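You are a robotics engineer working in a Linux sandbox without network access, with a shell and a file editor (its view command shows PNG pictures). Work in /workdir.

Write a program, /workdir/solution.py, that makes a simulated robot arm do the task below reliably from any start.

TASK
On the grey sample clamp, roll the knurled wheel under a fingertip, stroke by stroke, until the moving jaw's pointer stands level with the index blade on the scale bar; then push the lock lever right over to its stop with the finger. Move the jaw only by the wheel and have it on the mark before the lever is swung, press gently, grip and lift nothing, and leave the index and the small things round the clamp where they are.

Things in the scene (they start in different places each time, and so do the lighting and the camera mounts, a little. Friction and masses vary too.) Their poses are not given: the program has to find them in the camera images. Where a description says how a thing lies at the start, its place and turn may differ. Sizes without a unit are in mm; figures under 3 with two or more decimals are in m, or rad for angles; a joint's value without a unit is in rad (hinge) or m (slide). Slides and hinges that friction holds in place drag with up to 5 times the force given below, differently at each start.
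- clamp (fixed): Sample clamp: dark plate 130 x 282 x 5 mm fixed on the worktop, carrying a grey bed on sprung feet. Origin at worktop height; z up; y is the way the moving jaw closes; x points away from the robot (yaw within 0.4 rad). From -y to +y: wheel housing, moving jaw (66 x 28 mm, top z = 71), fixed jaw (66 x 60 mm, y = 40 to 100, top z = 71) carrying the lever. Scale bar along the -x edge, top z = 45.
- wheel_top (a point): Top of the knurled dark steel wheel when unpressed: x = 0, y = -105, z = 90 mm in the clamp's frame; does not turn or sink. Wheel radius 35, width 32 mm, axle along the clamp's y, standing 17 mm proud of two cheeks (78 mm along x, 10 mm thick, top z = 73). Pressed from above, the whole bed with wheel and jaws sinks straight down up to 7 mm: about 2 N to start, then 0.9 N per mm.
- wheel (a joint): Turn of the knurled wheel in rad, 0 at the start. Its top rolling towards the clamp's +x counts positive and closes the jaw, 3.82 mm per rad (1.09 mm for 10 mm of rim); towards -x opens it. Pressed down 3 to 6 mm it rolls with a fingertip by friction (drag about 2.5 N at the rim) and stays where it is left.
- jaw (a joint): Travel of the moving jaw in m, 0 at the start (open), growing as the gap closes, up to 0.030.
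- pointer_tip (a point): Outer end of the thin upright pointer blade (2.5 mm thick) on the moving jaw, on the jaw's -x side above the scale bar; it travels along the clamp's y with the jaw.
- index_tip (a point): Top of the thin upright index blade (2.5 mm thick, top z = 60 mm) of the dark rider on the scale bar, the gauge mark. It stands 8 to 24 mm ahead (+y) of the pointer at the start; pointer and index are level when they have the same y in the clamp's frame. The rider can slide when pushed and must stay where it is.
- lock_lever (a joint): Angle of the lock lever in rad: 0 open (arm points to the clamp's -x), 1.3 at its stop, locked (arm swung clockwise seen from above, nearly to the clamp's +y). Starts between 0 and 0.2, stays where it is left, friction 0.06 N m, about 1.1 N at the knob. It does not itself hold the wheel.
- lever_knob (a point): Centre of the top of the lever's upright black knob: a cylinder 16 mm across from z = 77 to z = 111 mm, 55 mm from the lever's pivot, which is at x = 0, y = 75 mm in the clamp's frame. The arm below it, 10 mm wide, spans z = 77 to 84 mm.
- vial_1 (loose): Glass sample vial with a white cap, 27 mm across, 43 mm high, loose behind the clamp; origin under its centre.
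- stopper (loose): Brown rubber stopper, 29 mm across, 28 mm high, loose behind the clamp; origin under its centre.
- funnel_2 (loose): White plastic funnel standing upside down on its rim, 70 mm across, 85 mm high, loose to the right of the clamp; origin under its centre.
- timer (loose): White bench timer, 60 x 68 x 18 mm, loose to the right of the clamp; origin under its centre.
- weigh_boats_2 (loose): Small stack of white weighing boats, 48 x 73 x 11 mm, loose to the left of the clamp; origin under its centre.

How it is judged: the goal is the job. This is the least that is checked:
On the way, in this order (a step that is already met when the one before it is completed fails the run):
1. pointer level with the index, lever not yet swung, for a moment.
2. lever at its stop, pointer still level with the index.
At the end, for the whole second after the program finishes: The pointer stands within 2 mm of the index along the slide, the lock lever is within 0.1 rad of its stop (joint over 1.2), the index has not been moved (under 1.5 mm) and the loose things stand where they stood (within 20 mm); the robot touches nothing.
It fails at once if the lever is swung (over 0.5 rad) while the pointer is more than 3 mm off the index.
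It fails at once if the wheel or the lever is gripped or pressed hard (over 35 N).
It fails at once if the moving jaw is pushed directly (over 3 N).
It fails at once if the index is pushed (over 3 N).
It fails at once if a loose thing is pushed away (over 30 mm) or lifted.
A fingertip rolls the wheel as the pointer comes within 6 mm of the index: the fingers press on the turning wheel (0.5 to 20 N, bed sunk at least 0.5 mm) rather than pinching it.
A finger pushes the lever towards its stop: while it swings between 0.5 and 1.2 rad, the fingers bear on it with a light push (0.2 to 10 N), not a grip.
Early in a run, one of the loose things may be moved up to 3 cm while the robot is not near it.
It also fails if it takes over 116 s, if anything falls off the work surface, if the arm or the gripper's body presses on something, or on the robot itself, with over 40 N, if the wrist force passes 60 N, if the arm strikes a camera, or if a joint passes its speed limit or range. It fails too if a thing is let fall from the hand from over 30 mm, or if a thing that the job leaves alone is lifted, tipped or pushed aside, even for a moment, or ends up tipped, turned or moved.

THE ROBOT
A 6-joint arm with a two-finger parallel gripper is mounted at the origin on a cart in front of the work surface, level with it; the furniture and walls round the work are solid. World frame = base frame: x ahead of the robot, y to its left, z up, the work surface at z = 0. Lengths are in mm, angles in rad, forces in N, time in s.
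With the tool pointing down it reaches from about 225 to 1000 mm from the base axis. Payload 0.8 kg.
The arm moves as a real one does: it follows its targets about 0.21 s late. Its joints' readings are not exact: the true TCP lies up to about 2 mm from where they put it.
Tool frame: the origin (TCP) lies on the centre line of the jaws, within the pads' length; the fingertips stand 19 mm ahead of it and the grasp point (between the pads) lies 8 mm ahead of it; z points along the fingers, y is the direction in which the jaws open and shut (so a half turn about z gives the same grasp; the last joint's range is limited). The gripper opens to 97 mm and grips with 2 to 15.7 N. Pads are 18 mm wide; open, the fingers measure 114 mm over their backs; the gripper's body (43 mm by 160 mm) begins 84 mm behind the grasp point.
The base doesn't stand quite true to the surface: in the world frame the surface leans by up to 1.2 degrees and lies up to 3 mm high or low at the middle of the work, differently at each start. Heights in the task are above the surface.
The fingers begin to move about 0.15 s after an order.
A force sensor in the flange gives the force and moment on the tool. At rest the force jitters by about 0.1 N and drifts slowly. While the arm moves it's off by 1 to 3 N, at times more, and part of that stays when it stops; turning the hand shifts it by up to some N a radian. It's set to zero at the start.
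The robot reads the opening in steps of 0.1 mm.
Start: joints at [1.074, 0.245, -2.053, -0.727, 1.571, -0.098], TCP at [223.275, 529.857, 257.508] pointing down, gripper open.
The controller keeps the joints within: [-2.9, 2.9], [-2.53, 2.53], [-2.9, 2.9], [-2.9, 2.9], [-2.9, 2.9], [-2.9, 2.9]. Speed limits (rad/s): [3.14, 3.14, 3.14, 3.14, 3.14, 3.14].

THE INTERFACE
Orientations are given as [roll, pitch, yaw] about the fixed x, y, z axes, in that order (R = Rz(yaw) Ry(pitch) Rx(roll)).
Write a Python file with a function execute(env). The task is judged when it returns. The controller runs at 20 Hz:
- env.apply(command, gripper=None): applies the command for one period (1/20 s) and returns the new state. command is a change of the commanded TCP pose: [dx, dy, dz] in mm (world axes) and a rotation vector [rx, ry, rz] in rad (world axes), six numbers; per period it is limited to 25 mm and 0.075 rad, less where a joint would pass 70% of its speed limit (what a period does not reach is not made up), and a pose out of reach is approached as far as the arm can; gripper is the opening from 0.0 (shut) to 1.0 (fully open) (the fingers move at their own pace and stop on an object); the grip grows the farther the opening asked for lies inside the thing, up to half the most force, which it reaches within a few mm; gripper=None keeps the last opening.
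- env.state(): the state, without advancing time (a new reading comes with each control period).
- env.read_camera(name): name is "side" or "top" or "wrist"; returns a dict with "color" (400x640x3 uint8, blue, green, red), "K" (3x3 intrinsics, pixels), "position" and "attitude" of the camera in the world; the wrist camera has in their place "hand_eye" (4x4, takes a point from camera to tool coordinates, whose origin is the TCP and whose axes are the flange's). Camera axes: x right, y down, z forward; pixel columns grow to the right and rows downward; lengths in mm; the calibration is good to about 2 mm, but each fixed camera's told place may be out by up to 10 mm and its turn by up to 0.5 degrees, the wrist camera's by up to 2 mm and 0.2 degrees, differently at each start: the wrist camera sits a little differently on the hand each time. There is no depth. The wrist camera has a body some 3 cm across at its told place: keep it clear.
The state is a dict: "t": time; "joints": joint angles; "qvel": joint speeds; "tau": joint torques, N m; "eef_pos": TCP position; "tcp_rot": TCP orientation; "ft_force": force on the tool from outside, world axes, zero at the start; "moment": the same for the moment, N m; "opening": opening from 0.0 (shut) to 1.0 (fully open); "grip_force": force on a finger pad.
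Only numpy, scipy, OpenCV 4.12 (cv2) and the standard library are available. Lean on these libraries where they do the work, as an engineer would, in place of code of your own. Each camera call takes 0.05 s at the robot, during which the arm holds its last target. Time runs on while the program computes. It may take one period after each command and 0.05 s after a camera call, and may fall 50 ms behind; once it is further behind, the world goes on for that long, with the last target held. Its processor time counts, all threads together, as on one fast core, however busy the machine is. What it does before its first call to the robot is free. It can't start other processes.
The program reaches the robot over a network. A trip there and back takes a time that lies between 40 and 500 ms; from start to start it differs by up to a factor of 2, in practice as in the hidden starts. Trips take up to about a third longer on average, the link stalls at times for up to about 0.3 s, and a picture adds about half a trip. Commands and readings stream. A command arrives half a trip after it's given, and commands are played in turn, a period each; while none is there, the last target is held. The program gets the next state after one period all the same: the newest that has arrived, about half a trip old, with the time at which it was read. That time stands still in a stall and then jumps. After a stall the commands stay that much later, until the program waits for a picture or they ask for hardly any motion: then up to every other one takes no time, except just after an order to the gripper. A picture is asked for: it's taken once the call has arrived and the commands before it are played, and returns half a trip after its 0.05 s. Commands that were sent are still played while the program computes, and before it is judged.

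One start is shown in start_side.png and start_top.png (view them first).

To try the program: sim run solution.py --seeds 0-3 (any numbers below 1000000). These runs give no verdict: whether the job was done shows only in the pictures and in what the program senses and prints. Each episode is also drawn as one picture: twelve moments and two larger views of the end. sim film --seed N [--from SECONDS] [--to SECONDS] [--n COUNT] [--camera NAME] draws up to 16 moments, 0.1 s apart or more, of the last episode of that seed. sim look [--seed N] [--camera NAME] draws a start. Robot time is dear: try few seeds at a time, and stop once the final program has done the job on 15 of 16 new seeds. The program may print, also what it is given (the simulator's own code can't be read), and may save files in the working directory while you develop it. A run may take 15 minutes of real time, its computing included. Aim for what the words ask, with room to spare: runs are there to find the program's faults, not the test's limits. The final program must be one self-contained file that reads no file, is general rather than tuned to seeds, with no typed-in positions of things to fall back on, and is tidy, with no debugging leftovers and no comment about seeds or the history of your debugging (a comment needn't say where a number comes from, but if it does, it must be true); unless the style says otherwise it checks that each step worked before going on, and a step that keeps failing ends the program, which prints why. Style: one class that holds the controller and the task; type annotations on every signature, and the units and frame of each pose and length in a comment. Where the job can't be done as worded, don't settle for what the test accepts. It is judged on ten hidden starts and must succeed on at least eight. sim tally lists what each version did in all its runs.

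View /workdir/start_side.png

View /workdir/start_top.png

```bash
cd /workdir; ls -la; sim --help; sim run --help; sim look --help; sim film --help; python3 -V; nproc
```

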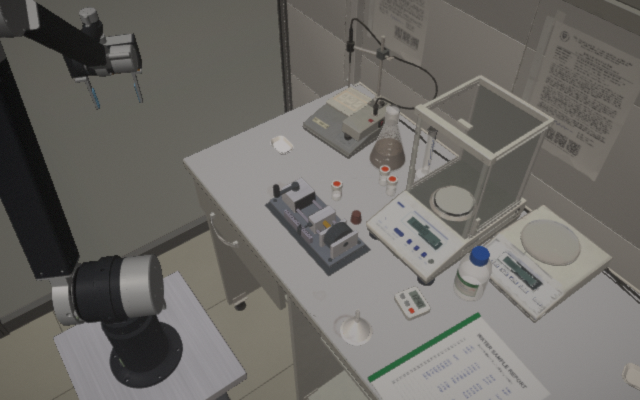

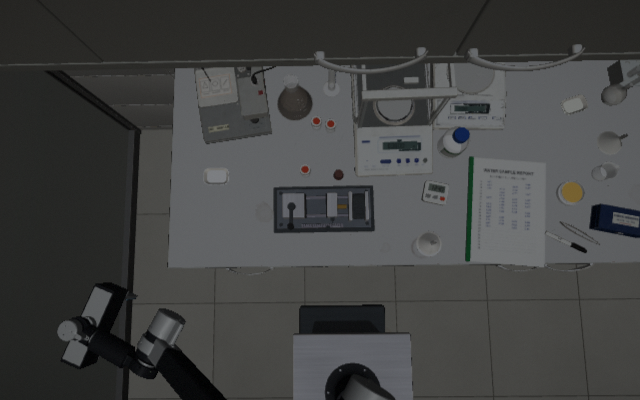

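```text
total 636
drwxr-xr-x  3 agent agent   4096 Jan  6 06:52 .
drwxr-xr-x 23 root  root    4096 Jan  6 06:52 ..
drwxr-xr-x  2 agent agent   4096 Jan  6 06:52 pics
-rw-r--r--  1 agent agent 340801 Jan  1  1970 start_side.png
-rw-r--r--  1 agent agent 291827 Jan  1  1970 start_top.png
usage: sim [-h] {run,look,film,tally} ...

positional arguments:
  {run,look,film,tally}

options:
  -h, --help            show this help message and exit
usage: sim run [-h] [--seeds SEEDS] [--film] program

positional arguments:
  program

options:
  -h, --help     show this help message and exit
  --seeds SEEDS
  --film
usage: sim look [-h] [--seed SEED] [--camera CAMERA]

options:
  -h, --help       show this help message and exit
  --seed SEED
  --camera CAMERA
usage: sim film [-h] [--seed SEED] [--from START] [--to STOP] [--n N]
                [--camera CAMERA]

options:
  -h, --help       show this help message and exit
  --seed SEED
  --from START
  --to STOP
  --n N
  --camera CAMERA
Python 3.13.15
4
```

```bash
cd /workdir; for s in 0 1 2 3 4 5; do sim look --seed $s; done; sim look --seed 0 --camera wrist; ls -la pics; sim tally; python3 -c "import scipy,cv2,numpy;print(scipy.__version__,numpy.__version__)"; pip list 2>/dev/null
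```

```text
picture: /workdir/pics/look_1.png
picture: /workdir/pics/look_2.png
picture: /workdir/pics/look_3.png
picture: /workdir/pics/look_4.png
picture: /workdir/pics/look_5.png
picture: /workdir/pics/look_6.png
picture: /workdir/pics/look_7.png
total 2476
drwxr-xr-x 2 agent agent   4096 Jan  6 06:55 .
drwxr-xr-x 3 agent agent   4096 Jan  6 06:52 ..
-rw-r--r-- 1 agent agent 353468 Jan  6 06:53 look_1.png
-rw-r--r-- 1 agent agent 353002 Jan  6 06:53 look_2.png
-rw-r--r-- 1 agent agent 359187 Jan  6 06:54 look_3.png
-rw-r--r-- 1 agent agent 356921 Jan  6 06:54 look_4.png
-rw-r--r-- 1 agent agent 352584 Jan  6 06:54 look_5.png
-rw-r--r-- 1 agent agent 361265 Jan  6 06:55 look_6.png
-rw-r--r-- 1 agent agent 370644 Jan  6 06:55 look_7.png
no runs yet
1.16.1 2.3.5
```

```bash
cd /workdir; python3 -c "
import cv2,numpy as np
ims=[cv2.imread(f'pics/look_{i}.png') for i in range(1,8)]
print([i.shape for i in ims])
cv2.imwrite('m.png',np.vstack([np.hstack(ims[0:2]),np.hstack(ims[2:4]),np.hstack(ims[4:6])]))
a=cv2.imread('start_top.png')[160:260,250:400];b=cv2.imread('start_side.png')[170:290,250:400]
cv2.imwrite('z.png',np.vstack([cv2.resize(x,None,fx=7,fy=7,interpolation=cv2.INTER_CUBIC) for x in (a,b)]))
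"
```

View /workdir/m.png

View /workdir/z.png

View /workdir/pics/look_7.png

```text
[(400, 640, 3), (400, 640, 3), (400, 640, 3), (400, 640, 3), (400, 640, 3), (400, 640, 3), (400, 640, 3)]
```

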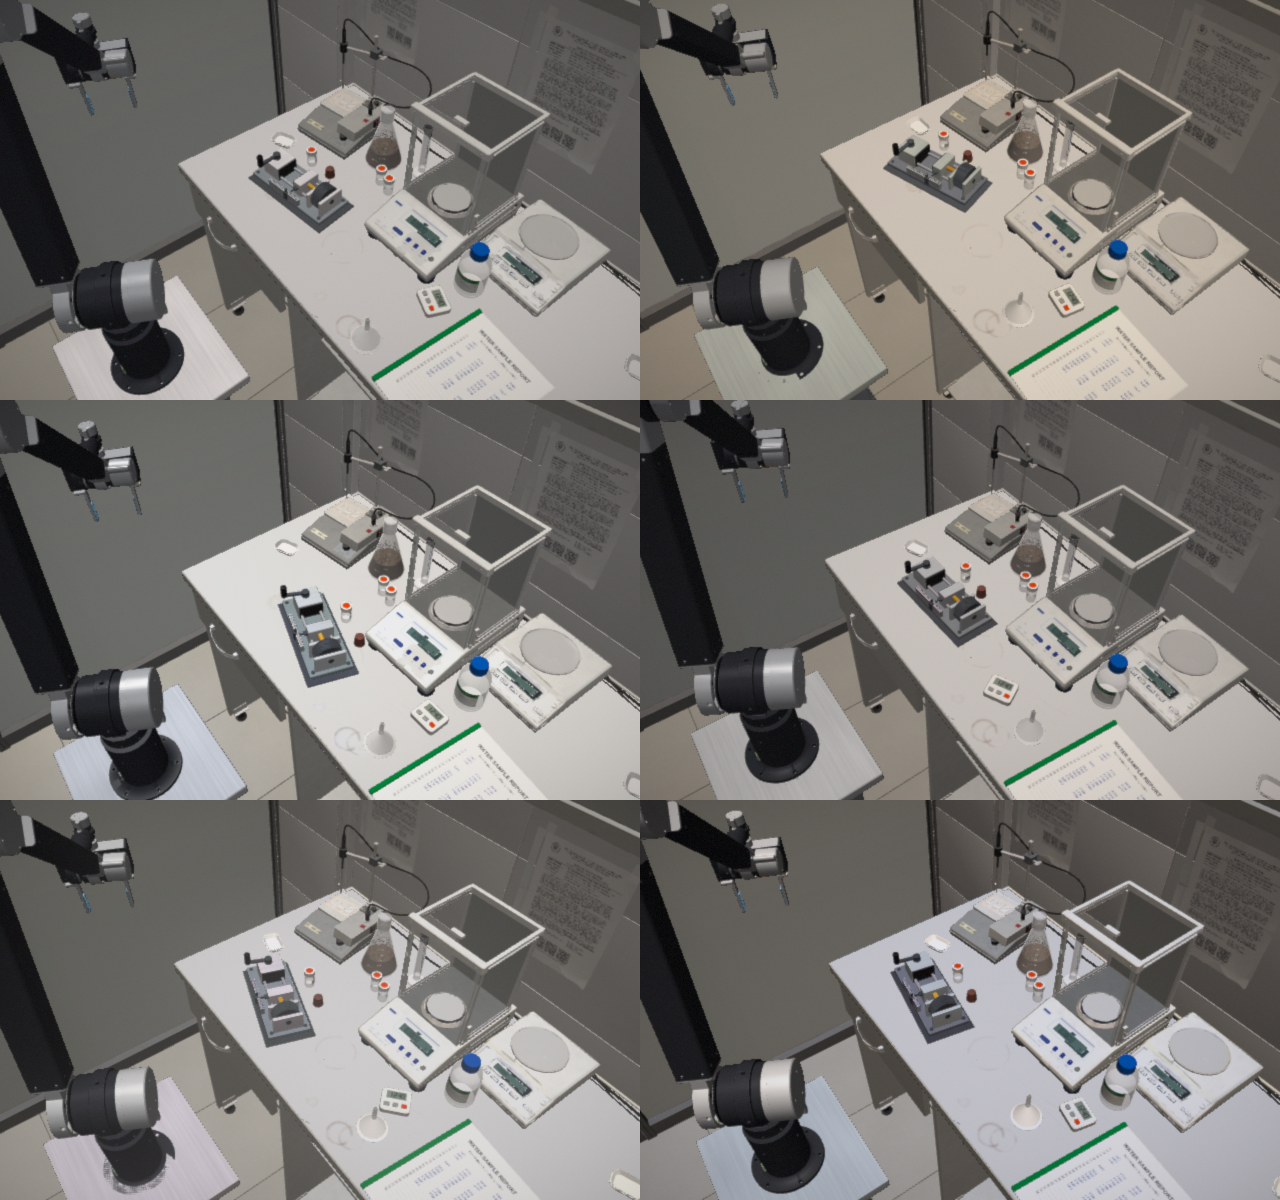

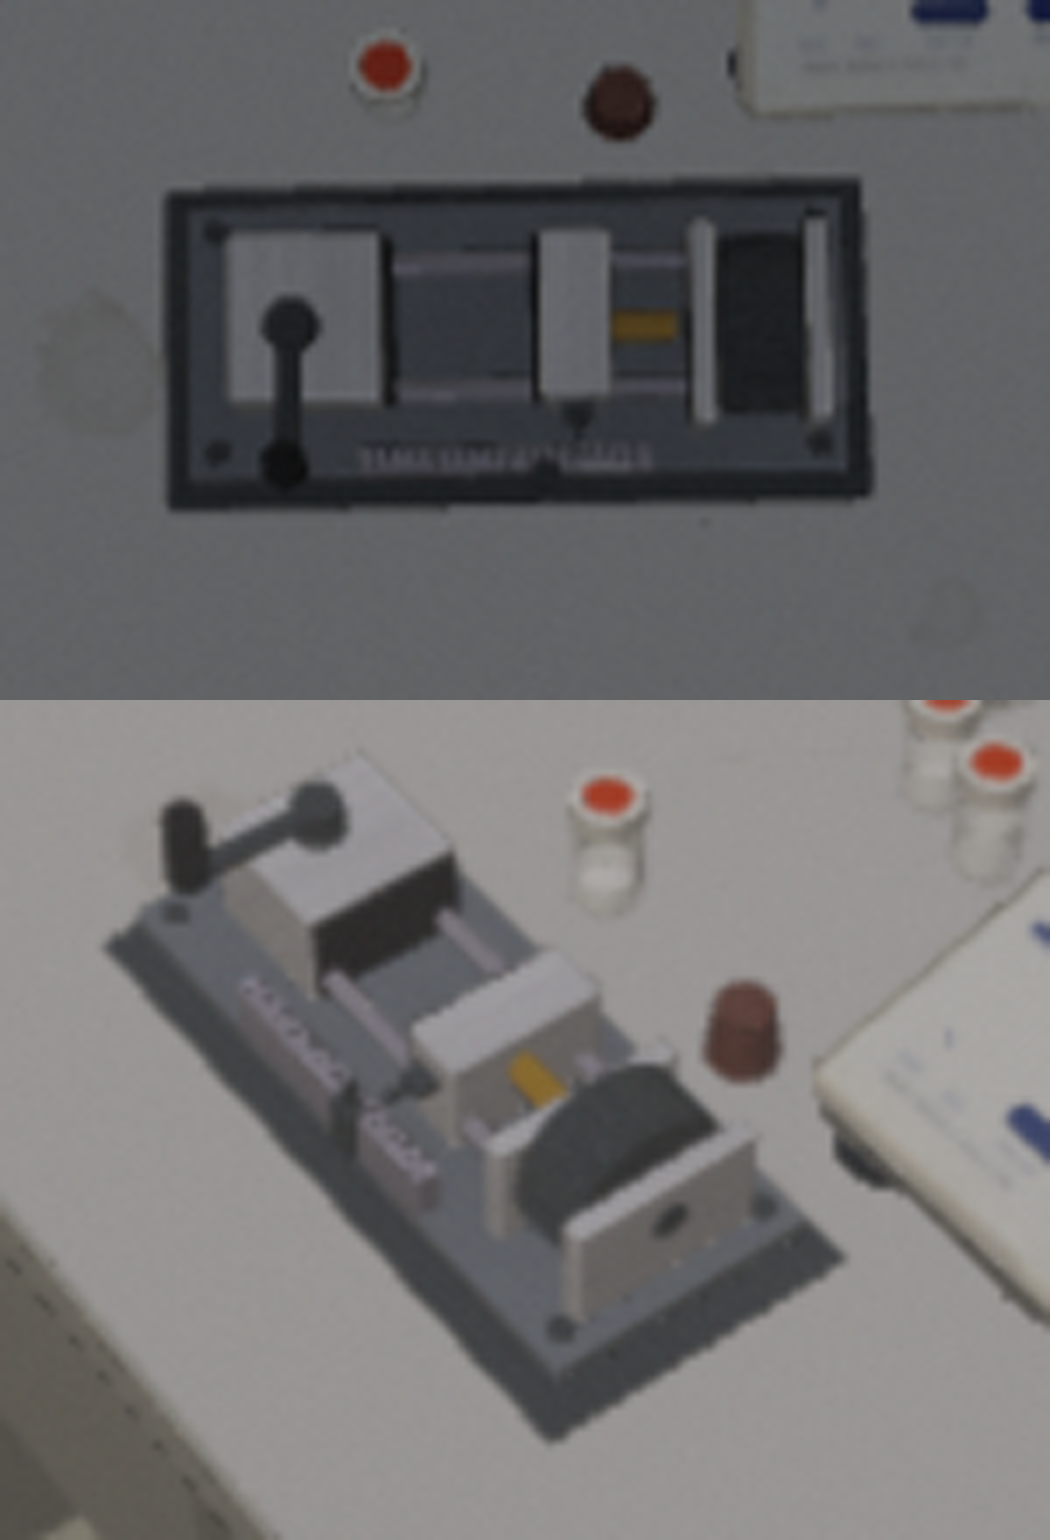

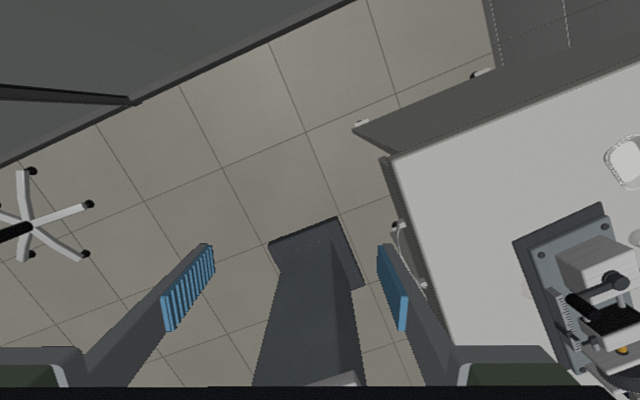

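```bash
cd /workdir; mkdir -p d; cat > p0.py <<'E'
import numpy as np,pickle
def execute(env):
    np.set_printoptions(precision=4,suppress=True)
    s=env.state();print(s)
    o={}
    for n in ('top','side','wrist'):
        c=env.read_camera(n);o[n]=c
        print(n,{k:v for k,v in c.items() if k!='color'},env.state()['t'])
    pickle.dump((s,o),open('d/p0.pkl','wb'))
E
sim run p0.py --seeds 0; for s in 0 1 2 3 4 5 6 7; do sim look --seed $s --camera top; done
```

```text
seed 0: ran (2.73 s, 0.11 s of it while the program computed)
  peaks (forces smoothed over 0.04 s; joint_speed as a share of its limit): {'wrist_N': 0.01, 'joint_speed': 0.0}
  printed:
    {'t': 0.0, 'joints': array([ 1.0736,  0.2458, -2.0532, -0.7262,  1.5708, -0.0984]), 'qvel': array([ 0.0003, -0.0004, -0.0007, -0.0031, -0.0013, -0.0003]), 'tau': array([ -0.0441, -18.6742,   9.9677,  -1.4944,  -0.0039,   0.0031]), 'eef_pos': array([223.0576, 529.4567, 256.7438]), 'tcp_rot': array([-3.1414,  0.002 ,  1.172 ]), 'ft_force': array([0., 0., 0.]), 'moment': array([-0.0001, -0.0012,  0.0007]), 'grip_force': 0.0, 'opening': 0.9995443247721624}
    top {'K': array([[497.6177,   0.    , 314.6625],
           [  0.    , 497.6177, 187.8175],
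           [  0.    ,   0.    ,   1.    ]]), 'position': array([ 328.7521,   89.2643, 1394.8175]), 'attitude': array([-2.9848,  0.0092, -1.571 ])} 0.4333
    side {'K': array([[538.2798,   0.    , 320.6395],
           [  0.    , 538.2798, 197.3765],
           [  0.    ,   0.    ,   1.    ]]), 'position': array([ -23.3107, -657.7881, 1038.326 ]), 'attitude': array([-2.3781,  0.028 , -0.6588])} 0.8667
    wrist {'K': array([[282.4166,   0.    , 322.0082],
           [  0.    , 282.4166, 202.6179],
           [  0.    ,   0.    ,   1.    ]]), 'hand_eye': array([[  -0.001 ,   -0.9586,   -0.2847,   77.3782],
           [   1.    ,   -0.0007,   -0.0013,   15.4027],
           [   0.001 ,   -0.2847,    0.9586, -132.8321],
           [   0.    ,    0.    ,    0.    ,    1.    ]])} 1.2917
1 run
picture: /workdir/pics/look_8.png
picture: /workdir/pics/look_9.png
picture: /workdir/pics/look_10.png
picture: /workdir/pics/look_11.png
picture: /workdir/pics/look_12.png
picture: /workdir/pics/look_13.png
picture: /workdir/pics/look_14.png
picture: /workdir/pics/look_15.png
```

```bash
cd /workdir; python3 -c "
import cv2,numpy as np
ims=[cv2.imread(f'pics/look_{i}.png')[30:300,100:540] for i in range(8,16)]
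ims.append(cv2.imread('start_top.png')[30:300,100:540])
cv2.imwrite('m.png',np.vstack([np.hstack(ims[0:3]),np.hstack(ims[3:6]),np.hstack(ims[6:9])]))
"
```

View /workdir/m.png

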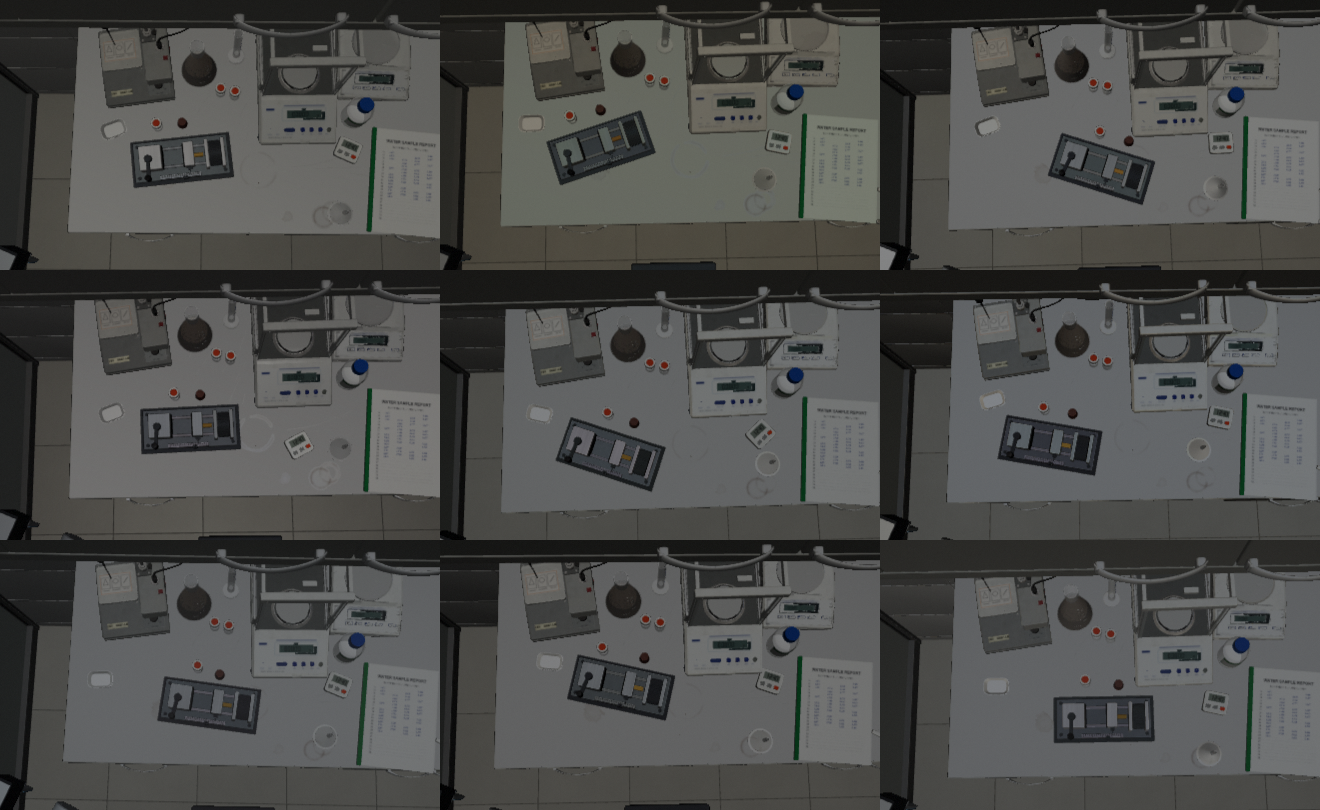

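```bash
cd /workdir; cat > common.py <<'E'
import numpy as np,cv2,pickle
from scipy.spatial.transform import Rotation as Ro
def rz(a): return Ro.from_euler('z',a).as_matrix()
def coarse(c):
    R=Ro.from_euler('xyz',c['attitude']).as_matrix();p=c['position'];K=c['K']
    s=3.;x0,y0=200.,-500.
    A=np.array([[s,0,x0-p[0]],[0,s,y0-p[1]],[0,0,5-p[2]]])
    g=cv2.cvtColor(c['color'],cv2.COLOR_BGR2GRAY).astype(np.float32)
    m=cv2.warpPerspective(g,K@R.T@A,(240,400),flags=cv2.INTER_LINEAR|cv2.WARP_INVERSE_MAP,borderMode=cv2.BORDER_REPLICATE)
    best=(-1,)
    u,v=np.meshgrid(np.arange(-45,46)*s,np.arange(-62,63)*s)
    for a in np.arange(-.5,.51,.025):
        x=np.cos(a)*u+np.sin(a)*v;y=-np.sin(a)*u+np.cos(a)*v
        d=np.maximum(abs(x)-65,abs(y)-141)
        t=((d>0)&(d<18)).astype(np.float32);i=((d<=0)&(d>-18)).astype(np.float32)
        mo=cv2.matchTemplate(m,t/t.sum(),cv2.TM_CCORR);mi=cv2.matchTemplate(m,i/i.sum(),cv2.TM_CCORR)
        w=(t+i)/(t+i).sum()
        var=cv2.matchTemplate(m*m,w,cv2.TM_CCORR)-cv2.matchTemplate(m,w,cv2.TM_CCORR)**2
        r=(mo-mi)/2/np.sqrt(np.maximum(var,0)+4)
        _,sc,_,l=cv2.minMaxLoc(r)
        if sc>best[0]: best=(sc,x0+(l[0]+45)*s,y0+(l[1]+62)*s,a);rr=r;ll=l
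    cv2.circle(rr,ll,25,0,-1)
    return best+(rr.max(),)
E
python3 -c "
from common import *
import time
s,o=pickle.load(open('d/p0.pkl','rb'))
for i in range(8,16):
    c=dict(o['top']);c['color']=cv2.imread(f'pics/look_{i}.png');t=time.process_time();print(np.round(coarse(c),3),time.process_time()-t)
"
cat common.py > p1.py; cat >> p1.py <<'E'
def execute(env):
    np.set_printoptions(precision=3,suppress=True)
    s=env.state()
    top=env.read_camera('top')
    sc,x,y,a,_=coarse(top);print(sc,x,y,a)
    C=np.array([x,y,0]);Rc=rz(a)
    st={'p':s['eef_pos'].copy(),'R':Ro.from_euler('xyz',s['tcp_rot'])}
    log=[];views=[]
    def step(p,R,g=None):
        s=env.apply(np.r_[p-st['p'],(R*st['R'].inv()).as_rotvec()],g);st['p']=p;st['R']=R
        log.append((p,s));return s
    def move(pl,yaw,v=150,g=None):
        p=C+Rc@np.array(pl,float);R=Ro.from_euler('xyz',[np.pi,0,a+yaw])
        p0,R0=st['p'],st['R'];w=(R*R0.inv()).as_rotvec()
        n=int(max(np.linalg.norm(p-p0)/v,np.linalg.norm(w)/.6,.3)*20)+1
        for i in range(1,n+1):
            u=(1-np.cos(np.pi*i/n))/2
            step(p0+u*(p-p0),Ro.from_rotvec(u*w)*R0,g)
    def hold(n):
        for i in range(n): s=step(st['p'],st['R'])
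        return s
    def look():
        hold(12);c=env.read_camera('wrist');s=hold(4);views.append((c,s));print(s['t'],s['eef_pos']-st['p'],s['ft_force'],s['joints'],s['opening'])
    move([0,-70,190],np.pi/2,g=0.);look()
    move([0,-105,150],np.pi/2);look()
    move([0,-105,122],np.pi/2);look()
    move([-60,-105,122],np.pi/2);look()
    move([-110,-105,90],np.pi/2);look()
    move([-110,-105,150],np.pi/2)
    move([-20,10,150],np.pi/2);look()
    move([-60,-20,150],0);look()
    pickle.dump((C,a,top,views,log),open('d/p1.pkl','wb'))
E
sim run p1.py --seeds 0
```

```text
[8.89e-01 5.45e+02 1.96e+02 1.00e-01 5.55e-01] 0.27867787600000016
[9.01e-01 5.81e+02 2.56e+02 3.25e-01 5.53e-01] 0.3174718099999998
[ 9.07e-01  5.18e+02  8.50e+01 -3.00e-01  5.68e-01] 0.22978019200000022
[9.05e-01 5.48e+02 1.72e+02 5.00e-02 5.75e-01] 0.22772732500000004
[ 8.85e-01  4.76e+02  2.26e+02 -3.25e-01  5.84e-01] 0.22570133599999975
[ 9.20e-01  5.00e+02  2.29e+02 -1.75e-01  5.85e-01] 0.22919675999999978
[ 8.94e-01  5.30e+02  1.18e+02 -1.50e-01  5.38e-01] 0.23266529899999977
[ 8.52e-01  5.81e+02  1.99e+02 -2.25e-01  5.50e-01] 0.2532303789999997
seed 0: ran (19.96 s, 0.06 s of it while the program computed)
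  peaks (forces smoothed over 0.04 s; joint_speed as a share of its limit): {'wrist_N': 0.78, 'joint_speed': 0.29}
  printed:
    0.8891265392303467 545.0 196.0 0.10000000000000053
    5.1583 [0.236 0.41  0.786] [-4.758 -0.149 -0.47 ] [ 0.125  0.347 -2.139 -0.915  1.573 -1.546] 0.005219552609776305
    6.8083 [0.253 0.439 0.828] [-3.87   0.173 -0.111] [ 0.063  0.423 -2.175 -1.027  1.573 -1.608] 0.005219552609776305
    8.425 [0.231 0.398 0.8  ] [-3.692  0.117  0.113] [ 0.063  0.484 -2.189 -1.103  1.573 -1.608] 0.005219552609776305
    10.0917 [0.248 0.46  0.747] [-4.091 -0.715  0.117] [ 0.058  0.418 -2.339 -1.186  1.573 -1.612] 0.005219552609776305
    11.75 [0.273 0.47  0.82 ] [-4.03  -0.205 -0.128] [ 0.054  0.467 -2.474 -1.37   1.573 -1.617] 0.005219552609776305
    14.4583 [0.205 0.378 0.769] [-4.366 -0.078  0.12 ] [ 0.27   0.422 -2.177 -1.029  1.573 -1.4  ] 0.005219552609776305
    18.3917 [0.243 0.353 0.768] [ 5.867 -4.782 -0.19 ] [ 0.227  0.363 -2.292 -1.086  1.57   0.127] 0.005219552609776305
seed 0 drawn, picture: /workdir/pics/film_2_0.png
1 run
```

```bash
cd /workdir; python3 -c "
from common import *
C,a,top,views,log=pickle.load(open('d/p1.pkl','rb'))
ims=[v[0]['color'] for v in views]+[top['color']]
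cv2.imwrite('m.png',np.vstack([np.hstack(ims[i:i+2]) for i in (0,2,4,6)]))
"
```

View /workdir/m.png

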